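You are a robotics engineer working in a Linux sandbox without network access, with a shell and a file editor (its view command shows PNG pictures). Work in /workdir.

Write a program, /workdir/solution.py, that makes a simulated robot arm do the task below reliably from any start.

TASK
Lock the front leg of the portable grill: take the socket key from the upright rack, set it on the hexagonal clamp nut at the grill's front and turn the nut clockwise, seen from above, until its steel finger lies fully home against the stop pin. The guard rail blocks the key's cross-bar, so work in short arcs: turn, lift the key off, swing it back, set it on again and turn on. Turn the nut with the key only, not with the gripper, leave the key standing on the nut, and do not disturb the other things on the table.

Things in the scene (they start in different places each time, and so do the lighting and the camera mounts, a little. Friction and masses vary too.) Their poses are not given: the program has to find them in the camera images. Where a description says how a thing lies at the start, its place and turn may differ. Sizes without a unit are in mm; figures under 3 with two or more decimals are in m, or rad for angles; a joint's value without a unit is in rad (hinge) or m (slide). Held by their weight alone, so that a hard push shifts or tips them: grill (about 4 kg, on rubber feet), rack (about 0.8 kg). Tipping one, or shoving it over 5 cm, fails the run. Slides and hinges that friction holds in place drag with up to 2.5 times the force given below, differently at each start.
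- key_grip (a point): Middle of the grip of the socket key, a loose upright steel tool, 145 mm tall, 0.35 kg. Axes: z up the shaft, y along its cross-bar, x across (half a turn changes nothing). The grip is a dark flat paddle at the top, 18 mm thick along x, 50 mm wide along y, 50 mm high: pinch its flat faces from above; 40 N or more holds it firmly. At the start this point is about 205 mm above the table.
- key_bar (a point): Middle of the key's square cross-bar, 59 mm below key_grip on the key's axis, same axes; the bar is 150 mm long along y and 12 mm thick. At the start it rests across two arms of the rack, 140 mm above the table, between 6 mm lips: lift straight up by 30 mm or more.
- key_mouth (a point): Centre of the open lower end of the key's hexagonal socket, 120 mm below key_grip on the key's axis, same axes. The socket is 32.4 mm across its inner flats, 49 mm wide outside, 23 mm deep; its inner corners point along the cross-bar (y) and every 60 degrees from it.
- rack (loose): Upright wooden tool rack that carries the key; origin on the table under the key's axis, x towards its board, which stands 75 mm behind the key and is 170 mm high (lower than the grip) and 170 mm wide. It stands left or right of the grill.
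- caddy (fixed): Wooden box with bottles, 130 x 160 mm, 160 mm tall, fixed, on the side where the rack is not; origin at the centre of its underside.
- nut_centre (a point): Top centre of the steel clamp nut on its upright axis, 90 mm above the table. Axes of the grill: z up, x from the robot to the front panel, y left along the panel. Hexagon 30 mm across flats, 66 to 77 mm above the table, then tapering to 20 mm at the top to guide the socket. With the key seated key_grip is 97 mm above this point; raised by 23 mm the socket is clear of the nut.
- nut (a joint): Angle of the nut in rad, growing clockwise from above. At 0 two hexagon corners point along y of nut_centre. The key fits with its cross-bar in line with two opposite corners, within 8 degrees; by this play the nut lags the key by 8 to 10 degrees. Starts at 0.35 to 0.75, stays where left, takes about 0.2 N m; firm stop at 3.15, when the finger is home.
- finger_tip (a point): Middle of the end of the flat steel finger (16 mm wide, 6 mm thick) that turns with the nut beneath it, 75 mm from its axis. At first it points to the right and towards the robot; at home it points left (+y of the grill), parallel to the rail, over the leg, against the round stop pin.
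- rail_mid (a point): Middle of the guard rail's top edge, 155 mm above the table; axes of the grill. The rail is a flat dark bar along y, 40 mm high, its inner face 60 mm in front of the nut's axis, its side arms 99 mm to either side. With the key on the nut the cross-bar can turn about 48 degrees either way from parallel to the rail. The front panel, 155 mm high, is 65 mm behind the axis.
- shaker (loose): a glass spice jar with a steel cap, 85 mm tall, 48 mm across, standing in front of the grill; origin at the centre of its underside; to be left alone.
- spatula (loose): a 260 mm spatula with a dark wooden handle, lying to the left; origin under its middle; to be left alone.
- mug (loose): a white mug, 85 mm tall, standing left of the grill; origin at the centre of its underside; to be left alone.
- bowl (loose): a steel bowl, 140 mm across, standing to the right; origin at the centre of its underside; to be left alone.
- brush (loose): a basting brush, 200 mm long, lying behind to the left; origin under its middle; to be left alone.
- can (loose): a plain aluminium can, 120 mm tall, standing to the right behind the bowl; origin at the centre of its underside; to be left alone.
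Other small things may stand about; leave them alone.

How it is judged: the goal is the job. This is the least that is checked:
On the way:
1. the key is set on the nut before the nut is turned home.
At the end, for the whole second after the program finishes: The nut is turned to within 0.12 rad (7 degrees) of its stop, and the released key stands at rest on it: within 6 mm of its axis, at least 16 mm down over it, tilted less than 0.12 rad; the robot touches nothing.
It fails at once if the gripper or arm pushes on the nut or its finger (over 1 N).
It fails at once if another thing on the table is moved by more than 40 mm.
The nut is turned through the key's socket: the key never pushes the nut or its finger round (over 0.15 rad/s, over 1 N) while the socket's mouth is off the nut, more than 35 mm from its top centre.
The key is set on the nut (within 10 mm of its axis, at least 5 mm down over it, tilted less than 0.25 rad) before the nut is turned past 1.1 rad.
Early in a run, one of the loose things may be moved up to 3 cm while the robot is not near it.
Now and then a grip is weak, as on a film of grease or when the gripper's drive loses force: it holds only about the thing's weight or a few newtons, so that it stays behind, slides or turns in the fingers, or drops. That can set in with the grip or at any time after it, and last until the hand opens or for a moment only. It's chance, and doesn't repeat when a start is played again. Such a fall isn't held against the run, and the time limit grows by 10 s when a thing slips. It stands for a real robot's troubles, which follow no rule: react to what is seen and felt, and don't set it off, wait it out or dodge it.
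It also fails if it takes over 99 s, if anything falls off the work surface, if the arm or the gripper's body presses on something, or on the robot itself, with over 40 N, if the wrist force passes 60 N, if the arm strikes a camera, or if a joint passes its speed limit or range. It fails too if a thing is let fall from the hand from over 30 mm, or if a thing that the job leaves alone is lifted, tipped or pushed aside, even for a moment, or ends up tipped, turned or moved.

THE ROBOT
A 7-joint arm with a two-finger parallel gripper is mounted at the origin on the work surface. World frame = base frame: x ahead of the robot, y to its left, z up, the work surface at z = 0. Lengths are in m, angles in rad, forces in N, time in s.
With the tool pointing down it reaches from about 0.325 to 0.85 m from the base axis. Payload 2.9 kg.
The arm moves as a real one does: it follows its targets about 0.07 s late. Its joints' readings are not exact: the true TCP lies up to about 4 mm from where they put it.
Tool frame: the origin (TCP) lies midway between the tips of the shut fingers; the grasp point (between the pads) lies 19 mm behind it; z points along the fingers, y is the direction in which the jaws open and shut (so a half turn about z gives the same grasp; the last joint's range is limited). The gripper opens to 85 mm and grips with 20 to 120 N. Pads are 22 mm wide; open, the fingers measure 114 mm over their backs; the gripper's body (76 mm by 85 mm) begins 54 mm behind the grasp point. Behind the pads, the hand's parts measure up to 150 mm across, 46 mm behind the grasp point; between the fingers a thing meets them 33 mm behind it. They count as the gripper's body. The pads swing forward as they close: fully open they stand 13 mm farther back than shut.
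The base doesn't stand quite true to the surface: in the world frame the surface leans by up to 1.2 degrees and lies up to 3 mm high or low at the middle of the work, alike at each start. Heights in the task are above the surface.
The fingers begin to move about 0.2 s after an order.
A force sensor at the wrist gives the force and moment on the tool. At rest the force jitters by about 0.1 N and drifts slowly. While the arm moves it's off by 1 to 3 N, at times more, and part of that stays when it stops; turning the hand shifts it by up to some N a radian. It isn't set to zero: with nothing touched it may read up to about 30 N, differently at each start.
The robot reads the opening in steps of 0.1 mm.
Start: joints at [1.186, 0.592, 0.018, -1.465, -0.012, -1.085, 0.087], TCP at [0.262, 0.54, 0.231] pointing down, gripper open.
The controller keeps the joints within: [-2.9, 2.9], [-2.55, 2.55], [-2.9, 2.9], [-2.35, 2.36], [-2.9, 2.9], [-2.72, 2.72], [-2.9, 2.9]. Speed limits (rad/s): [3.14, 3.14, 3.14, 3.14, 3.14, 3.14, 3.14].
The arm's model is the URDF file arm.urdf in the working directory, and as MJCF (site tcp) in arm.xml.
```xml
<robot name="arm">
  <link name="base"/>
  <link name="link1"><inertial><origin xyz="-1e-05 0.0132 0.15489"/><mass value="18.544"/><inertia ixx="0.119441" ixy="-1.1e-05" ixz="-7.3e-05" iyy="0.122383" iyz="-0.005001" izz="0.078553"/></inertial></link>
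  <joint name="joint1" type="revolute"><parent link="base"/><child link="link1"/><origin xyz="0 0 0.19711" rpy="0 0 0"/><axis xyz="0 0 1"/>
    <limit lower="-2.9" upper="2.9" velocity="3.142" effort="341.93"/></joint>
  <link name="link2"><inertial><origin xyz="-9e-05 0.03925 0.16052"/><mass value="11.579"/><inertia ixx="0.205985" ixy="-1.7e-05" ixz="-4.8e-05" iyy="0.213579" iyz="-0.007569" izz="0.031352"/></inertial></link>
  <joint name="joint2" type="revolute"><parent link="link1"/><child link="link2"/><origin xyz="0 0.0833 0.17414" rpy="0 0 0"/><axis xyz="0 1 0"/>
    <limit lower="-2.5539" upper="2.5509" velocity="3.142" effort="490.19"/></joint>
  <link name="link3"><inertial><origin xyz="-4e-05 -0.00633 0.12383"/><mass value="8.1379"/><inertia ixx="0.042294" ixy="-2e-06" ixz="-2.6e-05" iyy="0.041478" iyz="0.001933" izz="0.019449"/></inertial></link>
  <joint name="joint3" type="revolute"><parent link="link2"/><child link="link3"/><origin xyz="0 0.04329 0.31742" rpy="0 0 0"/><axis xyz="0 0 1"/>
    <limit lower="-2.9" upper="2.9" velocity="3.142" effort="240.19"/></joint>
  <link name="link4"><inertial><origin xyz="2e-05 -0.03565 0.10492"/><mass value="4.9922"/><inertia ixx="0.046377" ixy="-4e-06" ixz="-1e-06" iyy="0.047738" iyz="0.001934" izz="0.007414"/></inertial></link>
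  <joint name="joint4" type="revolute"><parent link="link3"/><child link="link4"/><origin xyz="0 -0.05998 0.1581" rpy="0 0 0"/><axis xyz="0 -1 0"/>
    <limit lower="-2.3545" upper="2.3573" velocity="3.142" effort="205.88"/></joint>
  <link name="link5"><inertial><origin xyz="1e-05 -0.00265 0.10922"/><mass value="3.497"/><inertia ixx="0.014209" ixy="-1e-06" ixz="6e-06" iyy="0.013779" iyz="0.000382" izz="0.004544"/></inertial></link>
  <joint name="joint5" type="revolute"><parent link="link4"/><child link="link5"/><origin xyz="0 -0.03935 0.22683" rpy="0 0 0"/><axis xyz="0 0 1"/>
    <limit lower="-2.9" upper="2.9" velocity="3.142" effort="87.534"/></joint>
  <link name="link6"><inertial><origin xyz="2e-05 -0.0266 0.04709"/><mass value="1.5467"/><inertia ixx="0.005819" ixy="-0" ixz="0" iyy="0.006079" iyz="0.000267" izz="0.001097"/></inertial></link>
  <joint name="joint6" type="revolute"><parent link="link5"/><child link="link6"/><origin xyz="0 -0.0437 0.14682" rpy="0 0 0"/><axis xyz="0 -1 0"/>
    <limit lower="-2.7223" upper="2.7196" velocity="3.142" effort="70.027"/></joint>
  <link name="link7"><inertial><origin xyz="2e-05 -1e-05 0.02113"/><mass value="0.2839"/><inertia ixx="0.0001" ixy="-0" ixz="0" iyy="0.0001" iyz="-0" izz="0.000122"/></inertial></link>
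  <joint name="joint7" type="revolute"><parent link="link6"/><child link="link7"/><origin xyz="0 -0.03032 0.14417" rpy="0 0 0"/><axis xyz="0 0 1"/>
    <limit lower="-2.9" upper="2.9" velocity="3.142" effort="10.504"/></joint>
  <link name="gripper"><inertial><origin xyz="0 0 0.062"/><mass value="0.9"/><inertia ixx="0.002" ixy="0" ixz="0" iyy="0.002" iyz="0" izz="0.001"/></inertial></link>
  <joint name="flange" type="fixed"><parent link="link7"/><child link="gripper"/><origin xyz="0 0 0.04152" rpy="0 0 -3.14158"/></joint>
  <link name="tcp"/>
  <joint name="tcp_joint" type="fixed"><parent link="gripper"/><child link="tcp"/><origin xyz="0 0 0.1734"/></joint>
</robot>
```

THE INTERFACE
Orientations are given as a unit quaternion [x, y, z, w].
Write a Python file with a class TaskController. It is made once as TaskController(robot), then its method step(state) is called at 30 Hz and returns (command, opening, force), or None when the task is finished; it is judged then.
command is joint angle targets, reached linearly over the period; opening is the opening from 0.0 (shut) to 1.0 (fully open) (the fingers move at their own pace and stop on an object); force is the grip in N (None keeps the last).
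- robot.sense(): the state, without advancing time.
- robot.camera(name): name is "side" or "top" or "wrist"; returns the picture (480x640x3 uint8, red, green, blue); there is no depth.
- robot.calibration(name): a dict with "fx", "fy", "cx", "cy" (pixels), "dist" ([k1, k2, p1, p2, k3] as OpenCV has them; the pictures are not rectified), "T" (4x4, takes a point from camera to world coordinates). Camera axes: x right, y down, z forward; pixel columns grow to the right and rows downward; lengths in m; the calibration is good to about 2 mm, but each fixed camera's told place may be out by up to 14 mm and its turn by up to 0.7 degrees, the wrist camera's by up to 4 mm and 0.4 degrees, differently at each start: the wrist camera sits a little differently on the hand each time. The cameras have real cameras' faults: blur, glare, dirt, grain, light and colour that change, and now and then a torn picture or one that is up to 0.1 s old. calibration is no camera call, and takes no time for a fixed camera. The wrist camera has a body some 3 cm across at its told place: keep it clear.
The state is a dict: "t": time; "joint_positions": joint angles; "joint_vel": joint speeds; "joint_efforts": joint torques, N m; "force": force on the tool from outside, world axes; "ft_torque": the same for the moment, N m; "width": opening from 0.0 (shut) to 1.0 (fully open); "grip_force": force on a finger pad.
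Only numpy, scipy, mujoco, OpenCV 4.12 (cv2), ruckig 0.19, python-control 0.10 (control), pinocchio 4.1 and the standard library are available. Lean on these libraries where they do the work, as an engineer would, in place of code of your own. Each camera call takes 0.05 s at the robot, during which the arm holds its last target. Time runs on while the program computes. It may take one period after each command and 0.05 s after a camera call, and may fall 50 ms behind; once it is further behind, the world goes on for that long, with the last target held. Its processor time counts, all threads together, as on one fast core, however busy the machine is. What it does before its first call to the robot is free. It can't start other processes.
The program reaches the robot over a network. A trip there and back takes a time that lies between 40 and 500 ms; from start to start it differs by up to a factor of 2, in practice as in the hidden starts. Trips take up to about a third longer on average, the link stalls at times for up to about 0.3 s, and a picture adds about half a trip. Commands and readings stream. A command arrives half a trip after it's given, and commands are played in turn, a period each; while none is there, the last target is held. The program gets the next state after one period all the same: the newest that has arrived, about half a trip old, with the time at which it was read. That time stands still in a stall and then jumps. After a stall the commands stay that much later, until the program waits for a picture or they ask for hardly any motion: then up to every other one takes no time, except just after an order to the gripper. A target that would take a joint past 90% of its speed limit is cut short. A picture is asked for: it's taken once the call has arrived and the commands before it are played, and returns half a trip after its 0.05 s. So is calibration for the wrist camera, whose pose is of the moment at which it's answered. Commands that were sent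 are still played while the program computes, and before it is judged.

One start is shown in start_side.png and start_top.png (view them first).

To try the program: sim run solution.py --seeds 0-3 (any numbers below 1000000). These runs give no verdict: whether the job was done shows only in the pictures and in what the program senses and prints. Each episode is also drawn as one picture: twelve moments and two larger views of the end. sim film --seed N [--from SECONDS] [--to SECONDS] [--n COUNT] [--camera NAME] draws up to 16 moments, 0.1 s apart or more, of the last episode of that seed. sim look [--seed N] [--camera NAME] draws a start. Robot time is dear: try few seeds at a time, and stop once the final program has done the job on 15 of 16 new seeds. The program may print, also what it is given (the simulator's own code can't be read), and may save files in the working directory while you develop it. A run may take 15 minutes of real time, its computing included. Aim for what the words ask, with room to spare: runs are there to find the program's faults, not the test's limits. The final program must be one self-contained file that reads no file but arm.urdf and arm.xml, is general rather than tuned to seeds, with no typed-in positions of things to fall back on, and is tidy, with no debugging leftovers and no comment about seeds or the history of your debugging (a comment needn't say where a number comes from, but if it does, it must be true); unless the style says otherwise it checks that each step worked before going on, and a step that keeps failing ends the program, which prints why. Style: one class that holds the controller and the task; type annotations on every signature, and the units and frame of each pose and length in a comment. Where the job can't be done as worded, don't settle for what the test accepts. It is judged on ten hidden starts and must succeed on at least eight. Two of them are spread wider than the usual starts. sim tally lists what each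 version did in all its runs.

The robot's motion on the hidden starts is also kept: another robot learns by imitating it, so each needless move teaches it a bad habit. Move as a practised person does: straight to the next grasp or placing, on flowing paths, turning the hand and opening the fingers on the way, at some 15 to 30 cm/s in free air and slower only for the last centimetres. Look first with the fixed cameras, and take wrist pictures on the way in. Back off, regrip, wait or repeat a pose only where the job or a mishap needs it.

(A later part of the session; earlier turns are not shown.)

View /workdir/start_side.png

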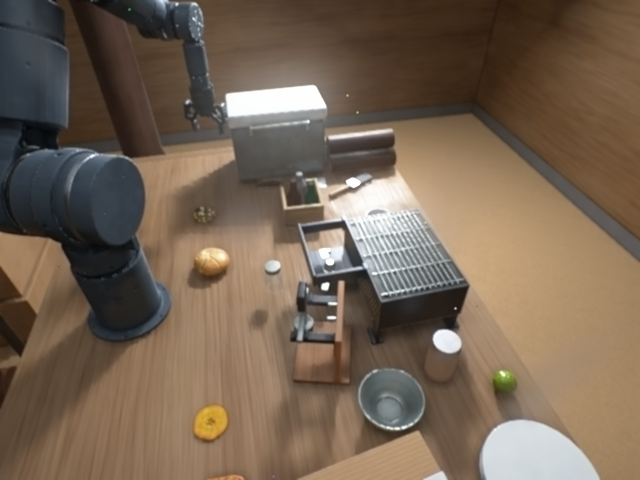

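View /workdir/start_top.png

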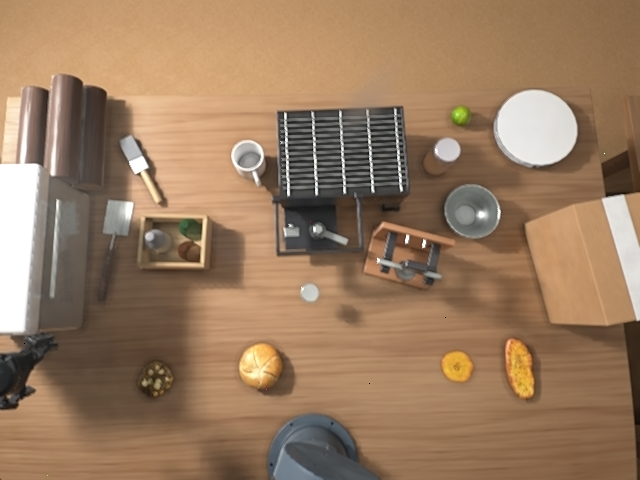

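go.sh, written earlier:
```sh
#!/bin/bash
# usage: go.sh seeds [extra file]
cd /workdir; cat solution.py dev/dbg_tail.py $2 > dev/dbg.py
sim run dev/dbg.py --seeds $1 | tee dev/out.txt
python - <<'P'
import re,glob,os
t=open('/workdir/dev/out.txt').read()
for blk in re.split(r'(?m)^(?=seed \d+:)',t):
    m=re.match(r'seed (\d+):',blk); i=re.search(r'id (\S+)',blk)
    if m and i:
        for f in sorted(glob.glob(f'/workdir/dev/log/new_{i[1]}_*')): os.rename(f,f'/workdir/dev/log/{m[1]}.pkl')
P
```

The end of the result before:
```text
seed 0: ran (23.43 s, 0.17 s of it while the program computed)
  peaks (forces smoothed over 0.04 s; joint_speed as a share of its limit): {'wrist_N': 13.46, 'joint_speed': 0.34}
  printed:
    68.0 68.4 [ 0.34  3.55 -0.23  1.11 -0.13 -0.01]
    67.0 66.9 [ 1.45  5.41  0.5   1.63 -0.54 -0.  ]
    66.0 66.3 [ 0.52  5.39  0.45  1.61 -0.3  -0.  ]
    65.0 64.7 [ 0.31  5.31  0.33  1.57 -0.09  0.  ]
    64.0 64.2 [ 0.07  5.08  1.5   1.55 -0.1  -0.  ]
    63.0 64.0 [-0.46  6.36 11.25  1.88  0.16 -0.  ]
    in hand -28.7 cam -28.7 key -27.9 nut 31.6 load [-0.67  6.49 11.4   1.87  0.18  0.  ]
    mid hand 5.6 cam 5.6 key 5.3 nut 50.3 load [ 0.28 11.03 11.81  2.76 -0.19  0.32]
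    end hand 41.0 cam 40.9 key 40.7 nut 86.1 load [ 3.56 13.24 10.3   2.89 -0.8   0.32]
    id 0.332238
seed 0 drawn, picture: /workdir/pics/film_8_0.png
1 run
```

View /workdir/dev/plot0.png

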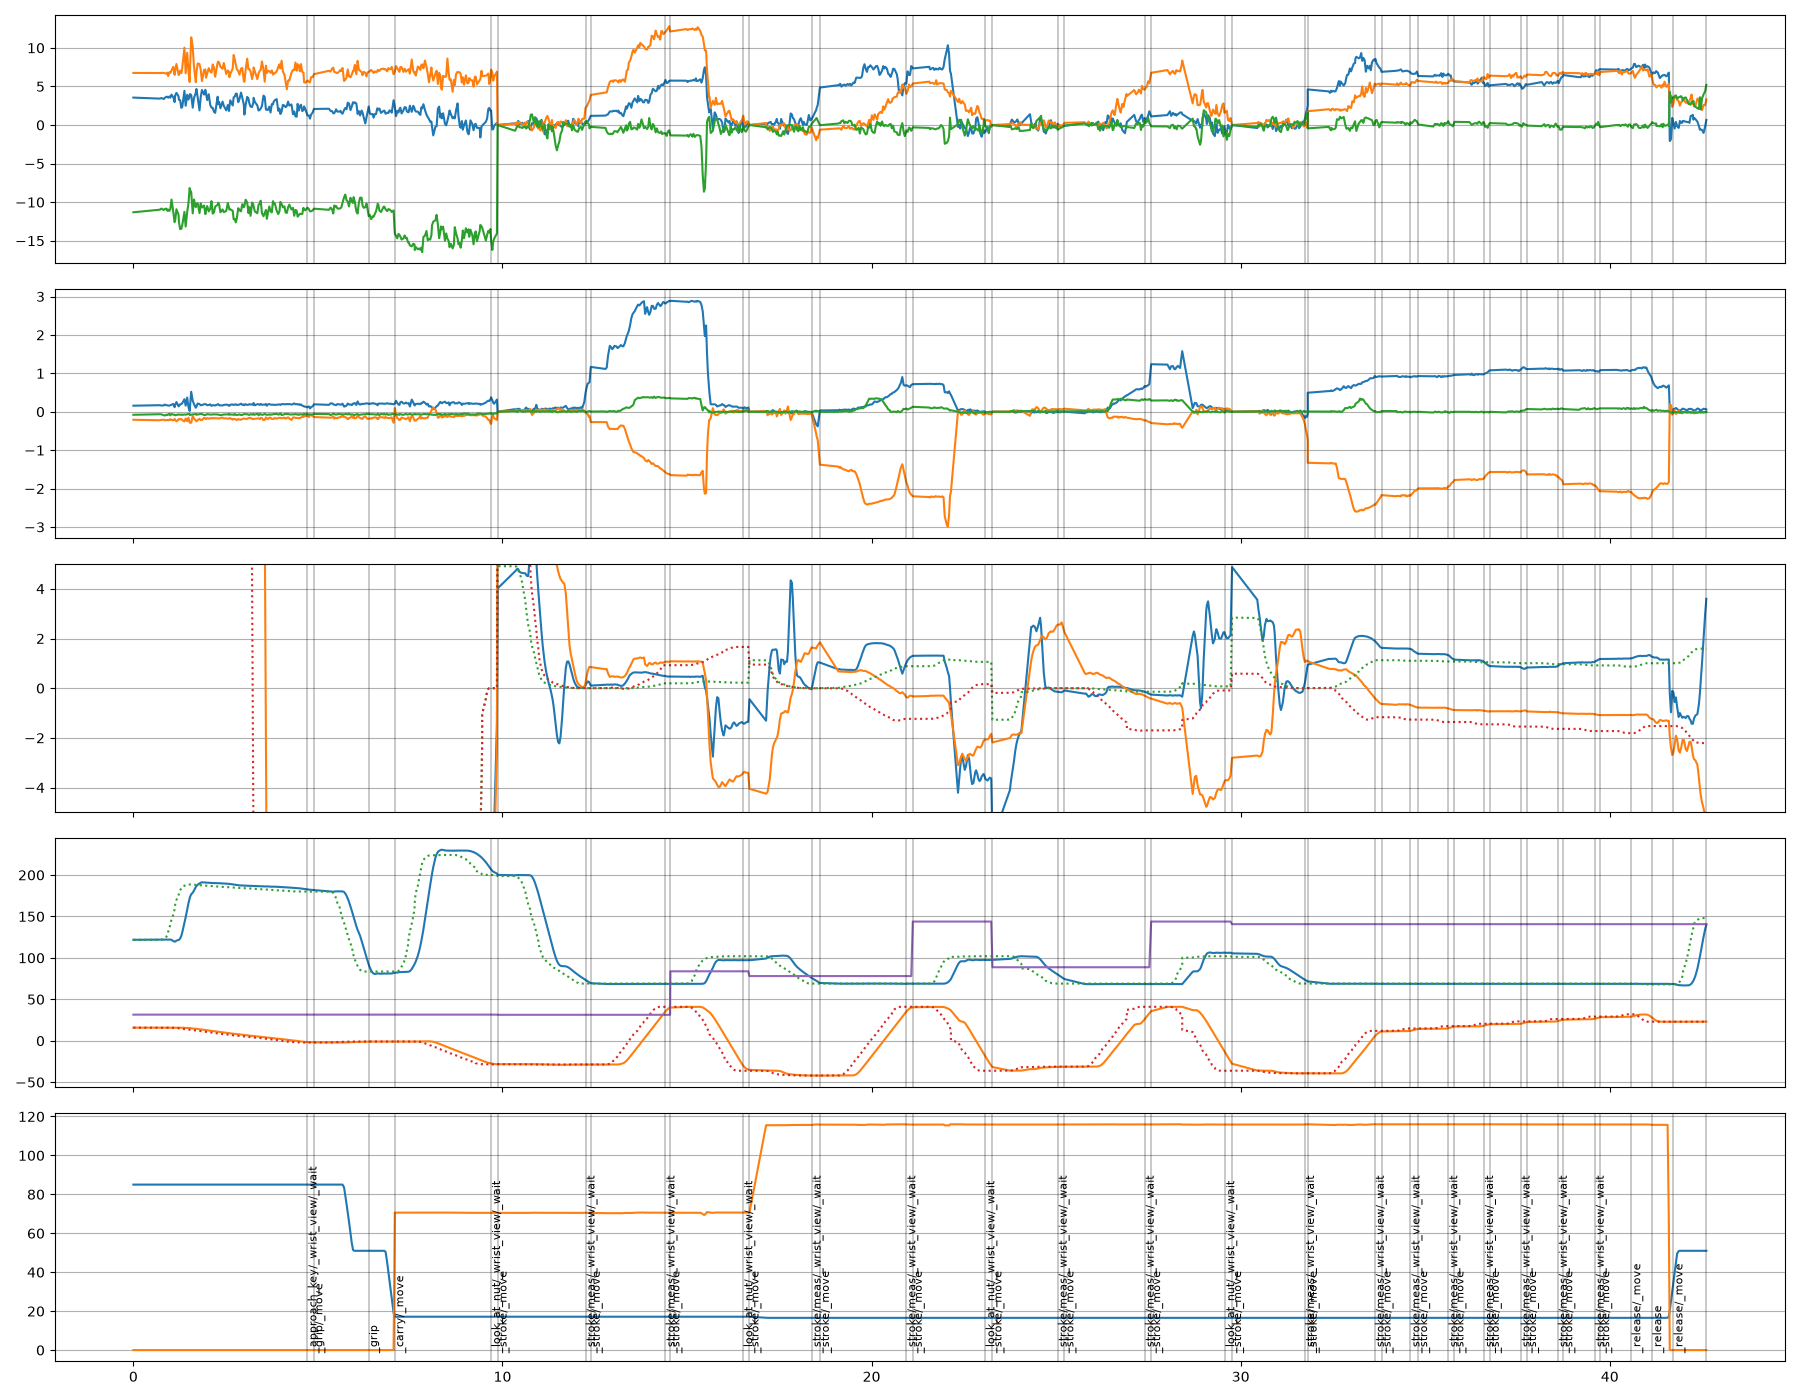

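```bash
cd /workdir; sed -i "s/r'id (\\\\S+)'/r' id (\\\\d\\\\S+)'/" dev/go.sh; grep "re.search" dev/go.sh; ls dev/log; cp dev/log/0.pkl dev/log/0x1.pkl; mv dev/log/new_0.332* dev/log/0.pkl; python dev/an.py 0; cd dev; cat > an4.py <<'E'
import sys
from common import *
from scipy.spatial.transform import Rotation as Rot
def vec(a,b): r=np.linalg.inv(a)@b; return np.r_[r[:3,3]*1e3,np.degrees(Rot.from_matrix(r[:3,:3]).as_rotvec())]
G=np.array([[0,1,0,0],[1,0,0,0],[0,0,-1,.101],[0,0,0,1.]]); np.set_printoptions(precision=1)
for s in sys.argv[1:]:
    L=pickle.load(open(f'log/{s}.pkl','rb')); k=[f for f in L['fits'] if f[1]=='key']
    e=[e for e in L['log'] if e['st']['grip_force']>20][0]
    print(s,'from rack',vec(G,np.linalg.inv(fk(e['st']['joint_positions']))@k[0][2]),'in hand',vec(G,np.linalg.inv(fk(L['pics'][k[1][0]][2]['joint_positions']))@k[1][2]))
E
python an4.py 0 0x1 1
```

```text
    m=re.match(r'seed (\d+):',blk); i=re.search(r' id (\d\S+)',blk)
0.pkl
1.pkl
new_0.332238_1799225038.62.pkl
== seed 0
1 t=5.2 pads   m=0.92 n=39 d=[-0.4  0.3  0.6  0.1  0.  -0.1] abs=[-2.4  1.3 -2.4  0.1  0.  -0.1]
1 t=5.2 rack   m=0.70 n=177 d=[ 1.  -2.6 -1.7 -0.4 -0.3 -1. ] abs=[ 276.2 -340.1   -1.7   -0.4   -0.3   -8.9]
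1 t=5.2 key    m=0.77 n=107 d=[-0.5  0.6  1.4 -0.4  0.1 -0.1] abs=[ -2.9   2.7 -96.   -0.7  -0.2  -1. ]
2 t=10.2 key    m=0.74 n=62 d=[ 0.1 -0.2  2.2  0.1  0.  -0.1] abs=[ 0.1 -0.2  2.2  0.1  0.  -0.1]
2 t=10.2 grill  m=0.91 n=219 d=[ 1.4 -2.5  2.4 -1.1 -0.5  0.2] abs=[ 634.9 -101.9    2.4   -1.2   -0.4   -9.8]
2 t=10.2 finger m=0.80 n=45 d=[ 0.  -0.  -0.   0.   0.   0.8] abs=[ 634.9 -101.9    2.4   -1.1   -0.7  -41.1]
3 t=16.7 key    m=0.62 n=60 d=[ 1.3 -0.3 -0.2  0.6 -0.4 -0.8] abs=[ 1.4 -0.5  2.   0.7 -0.4 -0.9]
3 t=16.7 grill  m=0.83 n=156 d=[ 1.4  0.9 -1.3 -0.4 -0.1 -0. ] abs=[ 636.5 -101.2    1.1   -1.6   -0.5   -9.9]
3 t=16.7 finger m=0.42 n=37 d=[ 0.   0.   0.  -0.   0.   0.4] abs=[ 636.5 -101.2    1.1   -1.4   -0.9  -41.5]
4 t=18.2 key    m=0.77 n=61 d=[ 0.1  1.4  2.2  1.  -0.1  0.3] abs=[ 0.2  1.2  4.4  1.  -0.1  0.3]
4 t=18.2 grill  m=0.85 n=150 d=[ 0.5  1.2 -0.3 -0.   0.5  0. ] abs=[ 635.6 -100.7    2.    -1.2    0.1   -9.8]
4 t=18.2 finger m=0.59 n=29 d=[ 0.  -0.   0.   0.   0.   1.2] abs=[ 635.6 -100.7    2.    -1.1   -0.5  -60.1]
5 t=19.8 key    m=0.72 n=60 d=[-1.   1.1  2.1  1.1  0.4  0.2] abs=[-0.9  0.9  4.3  1.2  0.4  0.2]
5 t=19.8 grill  m=0.80 n=161 d=[ 0.5  2.4 -0.4  0.6  0.6 -0.1] abs=[635.8 -99.6   1.9  -0.5   0.2  -9.9]
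5 t=19.8 finger m=0.72 n=29 d=[ 0. -0.  0.  0.  0.  1.] abs=[635.8 -99.6   1.9  -0.6  -0.3 -96. ]
cpu [0.27, 0.05, 0.06, 0.06, 0.06, 0.06]
0 from rack [ 0.  -0.9  2.  -0.1 -0.1 -0. ] in hand [ 0.1 -0.2  2.2  0.1  0.  -0.1]
0x1 from rack [-0.1 -1.1  1.4 -0.1 -0.1 -0.1] in hand [ 0.6 -0.5  1.3 -0.   0.  -0. ]
1 from rack [ 0.2 -0.5  1.8 -0.1 -0.1 -0. ] in hand [ 0.9  0.   0.7  0.1 -0.  -0. ]
```

```bash
cd /workdir; python - <<'E'
s=open('solution.py').read()
def between(a,b,new):
    global s
    i=s.index(a); j=s.index(b,i); s=s[:i]+new+s[j:]
between("            if comply:","            pose[:3, 3] += give",'''            if comply:
                give[:2] += 0.15 * self._relief(pose[:2, 3] + give[:2])
''')
s=s.replace("    def _wait(",'''    def _relief(self, target: Array) -> Array:
        """How far (m, world x and y) from its target the mouth would be free of side force.

        The force is read from the moment, which is much steadier. It is paired with the position
        of the same instant, so the link's delay does not matter.
        """
        moment = self._load()[3:]
        force = np.array([-moment[1], moment[0]]) / SENSOR_TO_MOUTH
        size = float(np.linalg.norm(force))
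        if size < 1.2:
            return np.zeros(2)
        mouth = (self._tcp(self.state["joint_positions"]) @ self.held)[:2, 3]
        return mouth + force * min(1.0 - 0.6 / size, 15.0 / size) / SIDE_STIFFNESS - target

    def _wait(''')
s=s.replace("PUSH_LIMIT =","SENSOR_TO_MOUTH = 0.29              # m\nSIDE_STIFFNESS = 6000.0             # N/m, of the held key's mouth\nPUSH_LIMIT =")
open('solution.py','w').write(s)
s=open('dev/x1.py').read()
i=s.index("        yield from s.meas('in')")
s=s[:i]+'''        if not hasattr(s,'seat'):
            yield from s._move([s._turned(0,-.009)], .005, guard=lambda:s._load()[2]>3, comply=True)
            s.seat=s._vector(s.grill,s._tcp(s.state['joint_positions'])@s.held)[2]; s.seatw=(s._tcp(s.state['joint_positions']))[2,3]; print('seat',s.seat)
        def to(dz): yield from s._move([s._turned(0,s.seatw+dz-s._tcp(s.joints)[2,3])], .02, comply=True); yield from s._wait(12)
        yield from to(.0005)
        home = entry + HOME - s.nut
        if home < 0.3:
            yield from s._move([s._turned(home+.1 - entry)], TURN*.7, comply=True)
            for dz in (.0005,-.0015,.004):
                yield from to(dz)
                yield from s._move([s._turned(.35)], .03, comply=True)
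                yield from s.meas('home')
                yield from s._move([s._turned(-.35)], TURN, comply=True)
            yield from to(.0005)
            for d in ((.004,0),(-.008,0),(.004,.004),(0,-.008),(0,.004)):
                yield from s._move([s._shift(*d)@s._pose()],.012); yield from s._wait(8)
            return True
        yield from s._move([s._turned(ARC - entry)], TURN*(.7 if s.nut<1 else .35), comply=True)
        yield from s.meas('end')
        s.nut += ARC - entry - .25
        back = s._entry_angle() - ARC; lift = CLEAR - s._height()
        yield from s._move([s._turned(-LAG, lift * 0.65), s._turned(-LAG - 0.15, lift), s._turned(back, lift)], TURN * 1.3)
        return False
'''
open('dev/x2.py','w').write(s)
E
dev/go.sh 0 dev/x2.py; python dev/an.py 0 >/dev/null; cd dev; python an3.py 0
```

View /workdir/dev/plot0.png

View /workdir/dev/m.png

```text
seed 0: ran (52.81 s, 0.17 s of it while the program computed)
  peaks (forces smoothed over 0.04 s; joint_speed as a share of its limit): {'wrist_N': 21.68, 'joint_speed': 0.41}
  printed:
    seat 0.0641953156094183
    end hand 41.1 cam 40.9 key 40.2 nut 86.4 load [ 1.19 13.68 12.84  3.08 -0.27  0.29]
    end hand 40.9 cam 40.5 key 40.5 nut 145.6 load [ 1.87 -0.17 -0.17 -1.05 -0.31  0.27]
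    home hand 25.9 cam 25.7 key 24.7 nut 180.5 load [ 4.13  9.76  1.11  2.27 -1.13  0.85]
    home hand 25.9 cam 25.7 key 24.5 nut 180.6 load [ 3.27 11.15 13.7   2.63 -0.81  0.92]
    home hand 25.9 cam 25.7 key 24.7 nut 180.5 load [ 5.94 10.04  0.81  2.27 -1.65  0.86]
    id 0.332238
seed 0 drawn, picture: /workdir/pics/film_9_0.png
1 run
```

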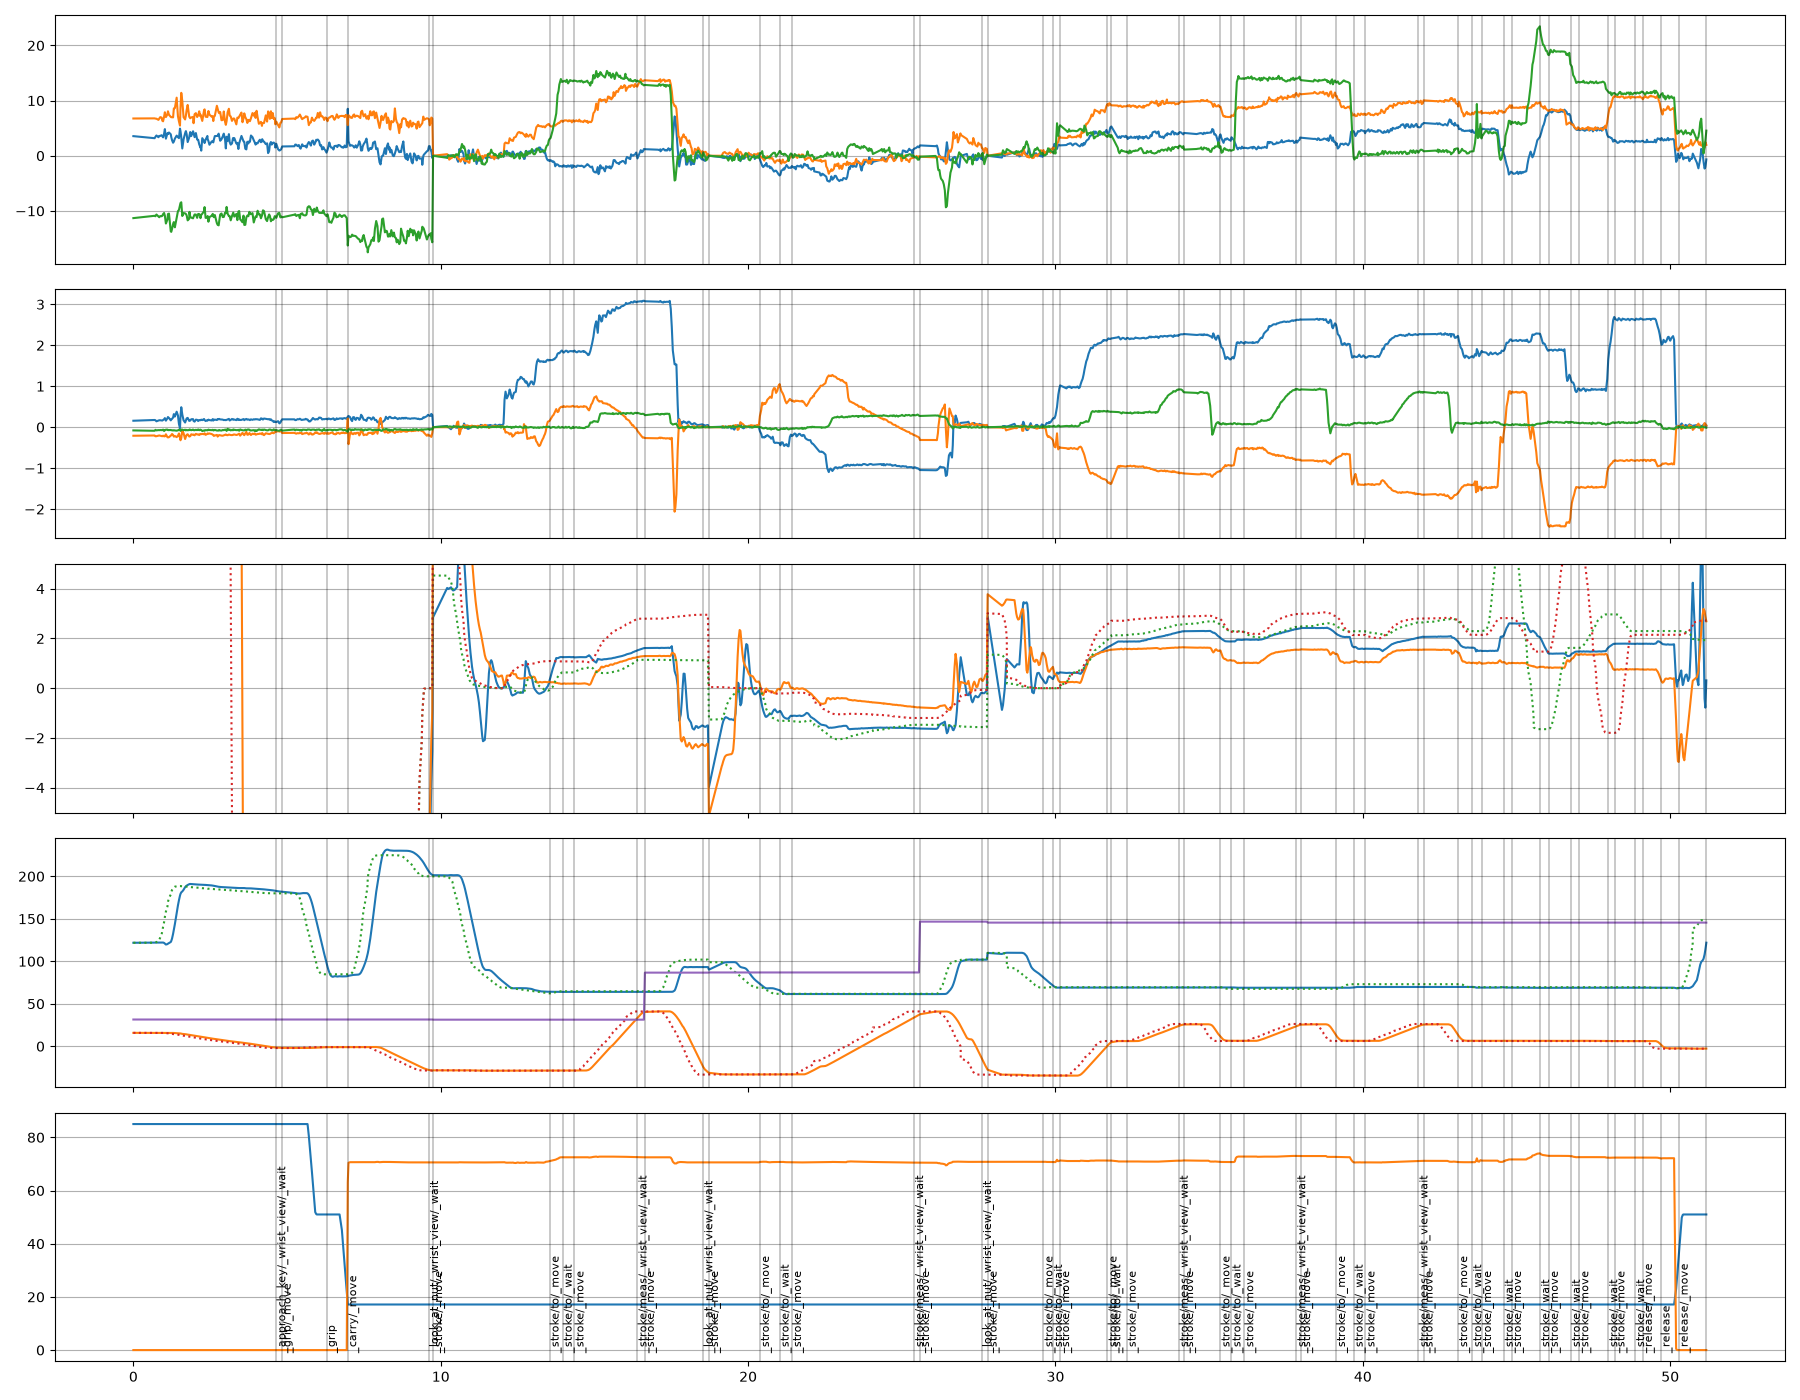

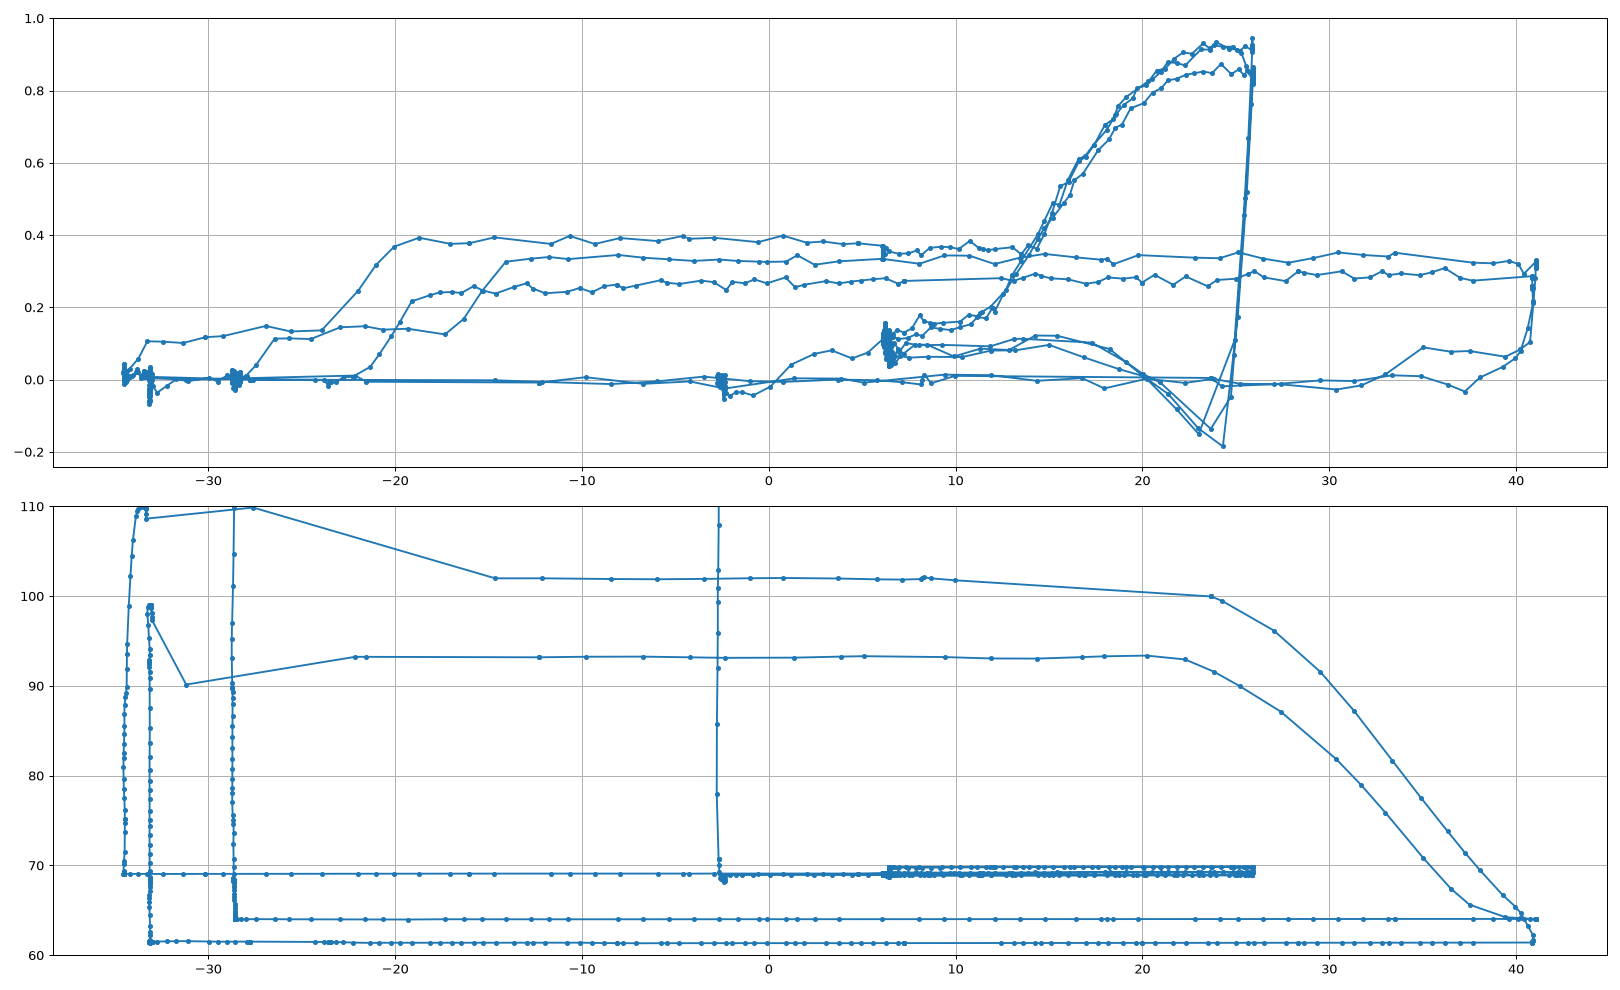

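```bash
cd /workdir; python dev/an.py 0 | head -24; cd dev; python an2.py 0 10 50 | tail -1
```

View /workdir/dev/m.png

```text
== seed 0
1 t=5.2 pads   m=0.92 n=39 d=[-0.4  0.3  0.6  0.1  0.  -0.1] abs=[-2.4  1.3 -2.4  0.1  0.  -0.1]
1 t=5.2 rack   m=0.70 n=177 d=[ 1.  -2.6 -1.7 -0.4 -0.3 -1. ] abs=[ 276.2 -340.1   -1.7   -0.4   -0.3   -8.9]
1 t=5.2 key    m=0.77 n=107 d=[-0.5  0.6  1.4 -0.4  0.1 -0.1] abs=[ -2.9   2.7 -96.   -0.7  -0.2  -1. ]
2 t=10.2 key    m=0.74 n=62 d=[ 0.1 -0.2  2.2  0.1  0.  -0.1] abs=[ 0.1 -0.2  2.2  0.1  0.  -0.1]
2 t=10.2 grill  m=0.91 n=219 d=[ 1.4 -2.5  2.4 -1.1 -0.5  0.2] abs=[ 634.9 -101.9    2.4   -1.2   -0.4   -9.8]
2 t=10.2 finger m=0.80 n=45 d=[ 0.  -0.  -0.   0.   0.   0.8] abs=[ 634.9 -101.9    2.4   -1.1   -0.7  -41.1]
3 t=17.0 key    m=0.73 n=60 d=[-0.3  1.4  2.   1.4  0.1  0.7] abs=[-0.2  1.2  4.2  1.4  0.1  0.7]
3 t=17.0 grill  m=0.81 n=162 d=[ 0.4  2.4 -0.4  0.6  0.6 -0.1] abs=[635.8 -99.6   1.9  -0.5   0.2 -10. ]
3 t=17.0 finger m=0.76 n=29 d=[ 0.  -0.   0.   0.   0.   0.7] abs=[635.8 -99.6   1.9  -0.5  -0.2 -96.4]
4 t=19.1 key    m=0.55 n=60 d=[ 0.6 -0.5  0.9  0.3 -0.  -0. ] abs=[ 0.7 -0.7  3.1  0.4 -0.  -0.1]
4 t=19.1 grill  m=0.90 n=186 d=[ 3.9  2.4  3.9 -0.3 -0.4  0.2] abs=[ 639.2 -100.1    6.3   -1.5   -0.8   -9.6]
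4 t=19.1 finger m=0.72 n=43 d=[ 0.   0.   0.  -0.   0.   0.2] abs=[ 639.2 -100.1    6.3   -0.6   -1.8  -96.5]
5 t=26.1 key    m=0.72 n=60 d=[-1.   0.6  1.8  0.2 -0.1  0. ] abs=[-0.3 -0.1  4.9  0.6 -0.1 -0.1]
5 t=26.1 grill  m=0.80 n=161 d=[-3.5 -0.1 -4.   0.7  1.1 -0.3] abs=[635.8 -99.8   2.2  -0.7   0.2 -10. ]
5 t=26.1 finger m=0.47 n=43 d=[-0.  -0.  -0.   0.  -0.  -0.1] abs=[ 635.8  -99.8    2.2   -0.6   -0.8 -155.6]
6 t=28.2 key    m=0.72 n=60 d=[-0.7  1.3  3.1  0.1 -0.   0.1] abs=[ 0.   0.5  6.2  0.5 -0.  -0. ]
6 t=28.2 grill  m=0.91 n=196 d=[-5.  -2.3 -4.7  0.1  0.4 -0.1] abs=[ 633.9 -101.7    1.6   -1.4   -0.4   -9.7]
6 t=28.2 finger m=0.69 n=29 d=[-0.   0.   0.  -0.  -0.  -1.1] abs=[ 633.9 -101.7    1.6   -0.1   -2.  -155.2]
7 t=34.6 key    m=0.72 n=60 d=[-0.7  0.9  0.3  0.7  0.6  1. ] abs=[-0.6  1.4  6.5  1.2  0.6  1. ]
7 t=34.6 grill  m=0.82 n=154 d=[ 1.5  1.4  0.1  0.2  0.4 -0.2] abs=[ 635.6 -100.6    1.6   -1.1    0.    -9.9]
7 t=34.6 finger m=0.72 n=47 d=[-0.   0.   0.   0.  -0.  -0.6] abs=[ 635.6 -100.6    1.6    0.     1.7  169.6]
8 t=38.4 key    m=0.68 n=60 d=[-0.6  1.4 -0.1  1.1  0.7  1.2] abs=[-0.6  2.   6.1  1.6  0.7  1.2]
8 t=38.4 grill  m=0.79 n=153 d=[ 1.5  1.4 -0.2  0.2  0.3 -0.2] abs=[ 635.6 -100.6    1.3   -1.1   -0.1   -9.9]
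11.0
```

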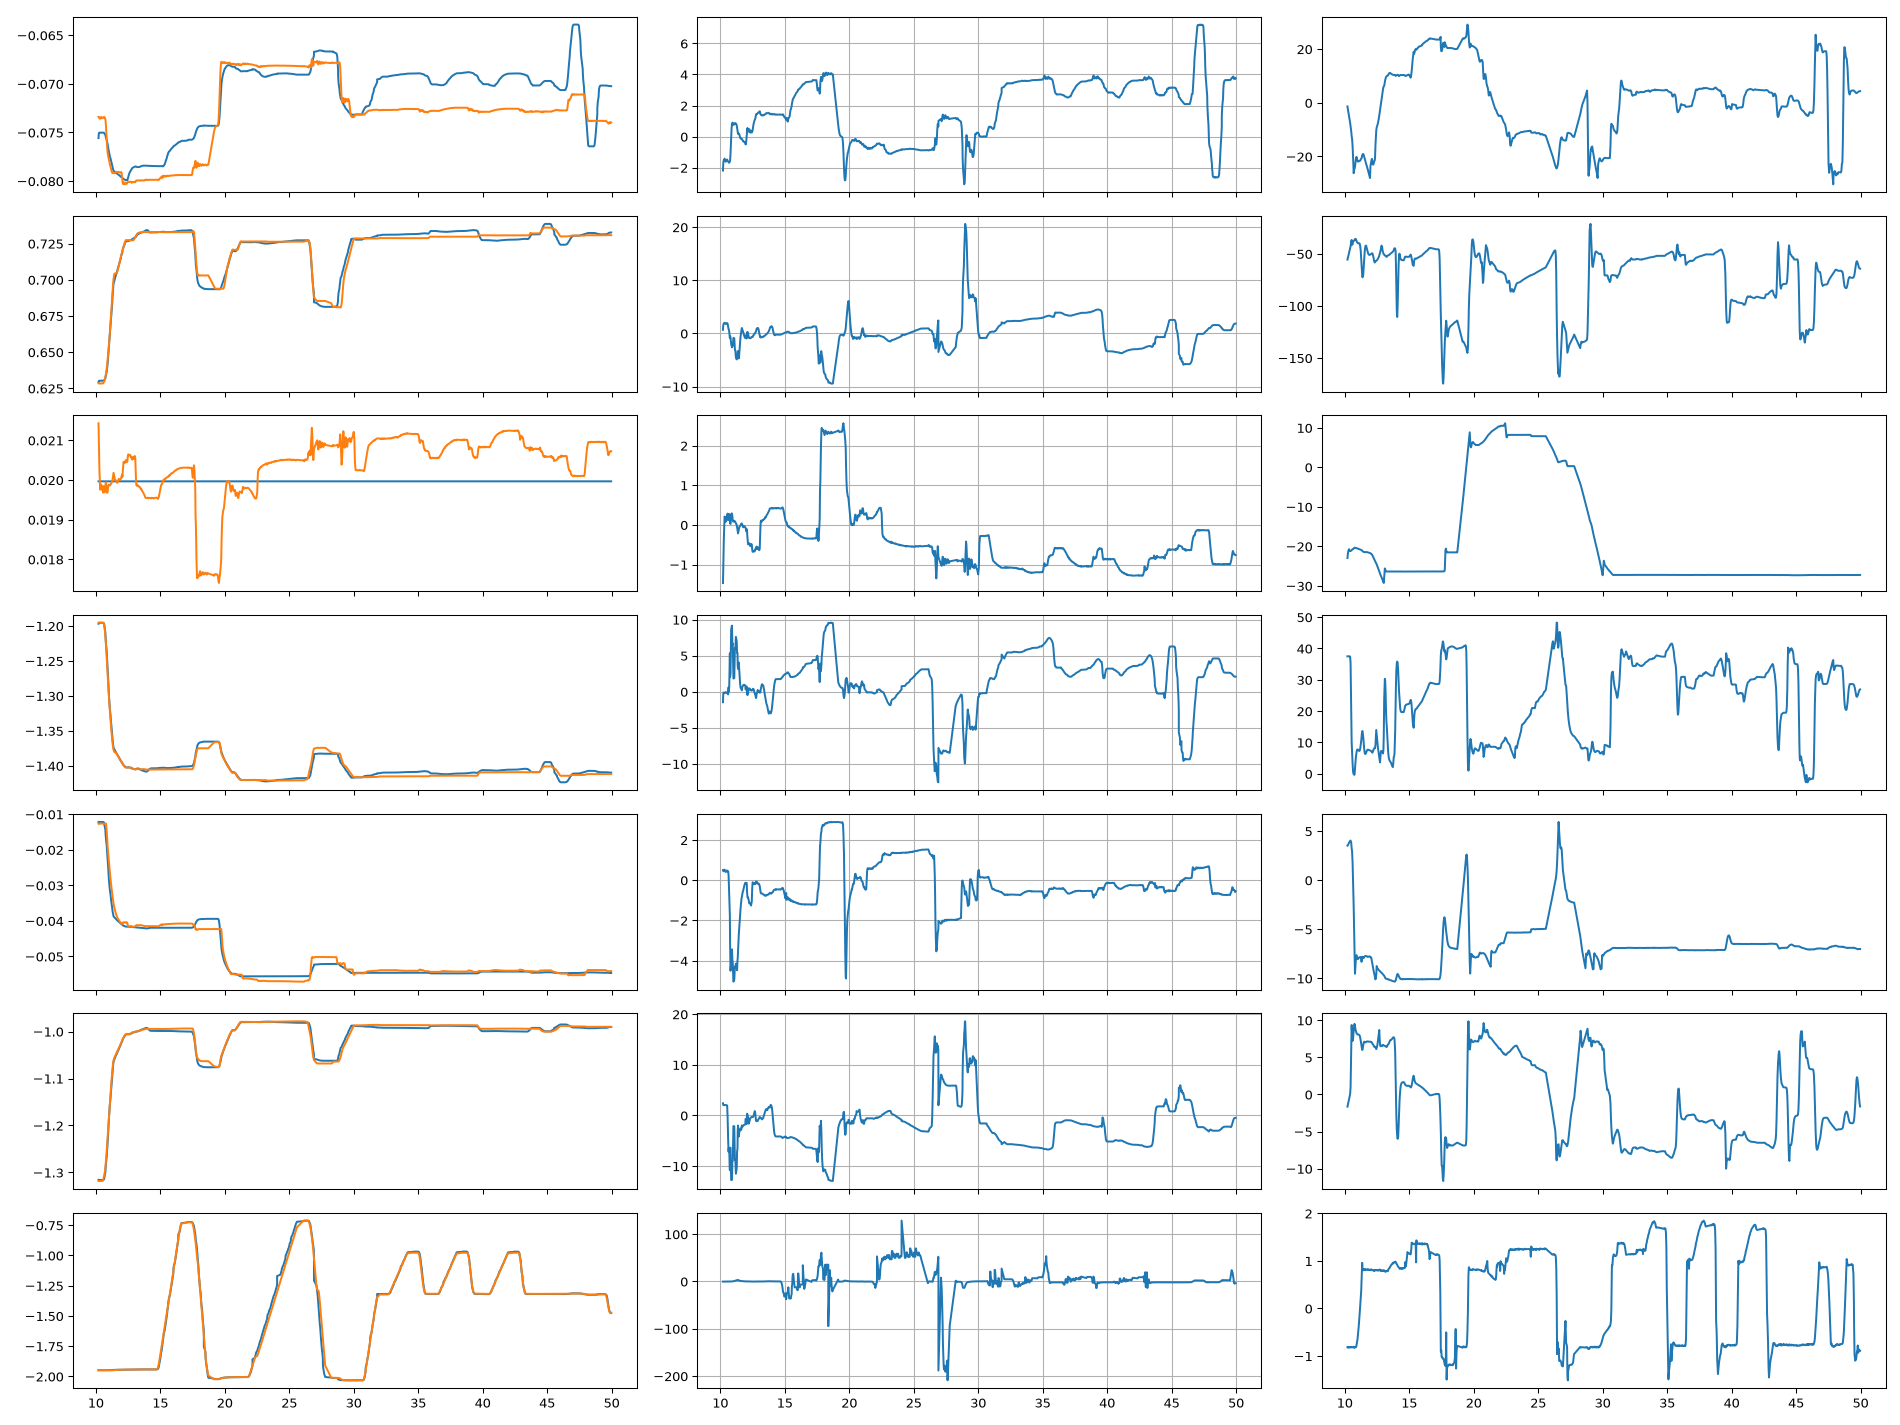

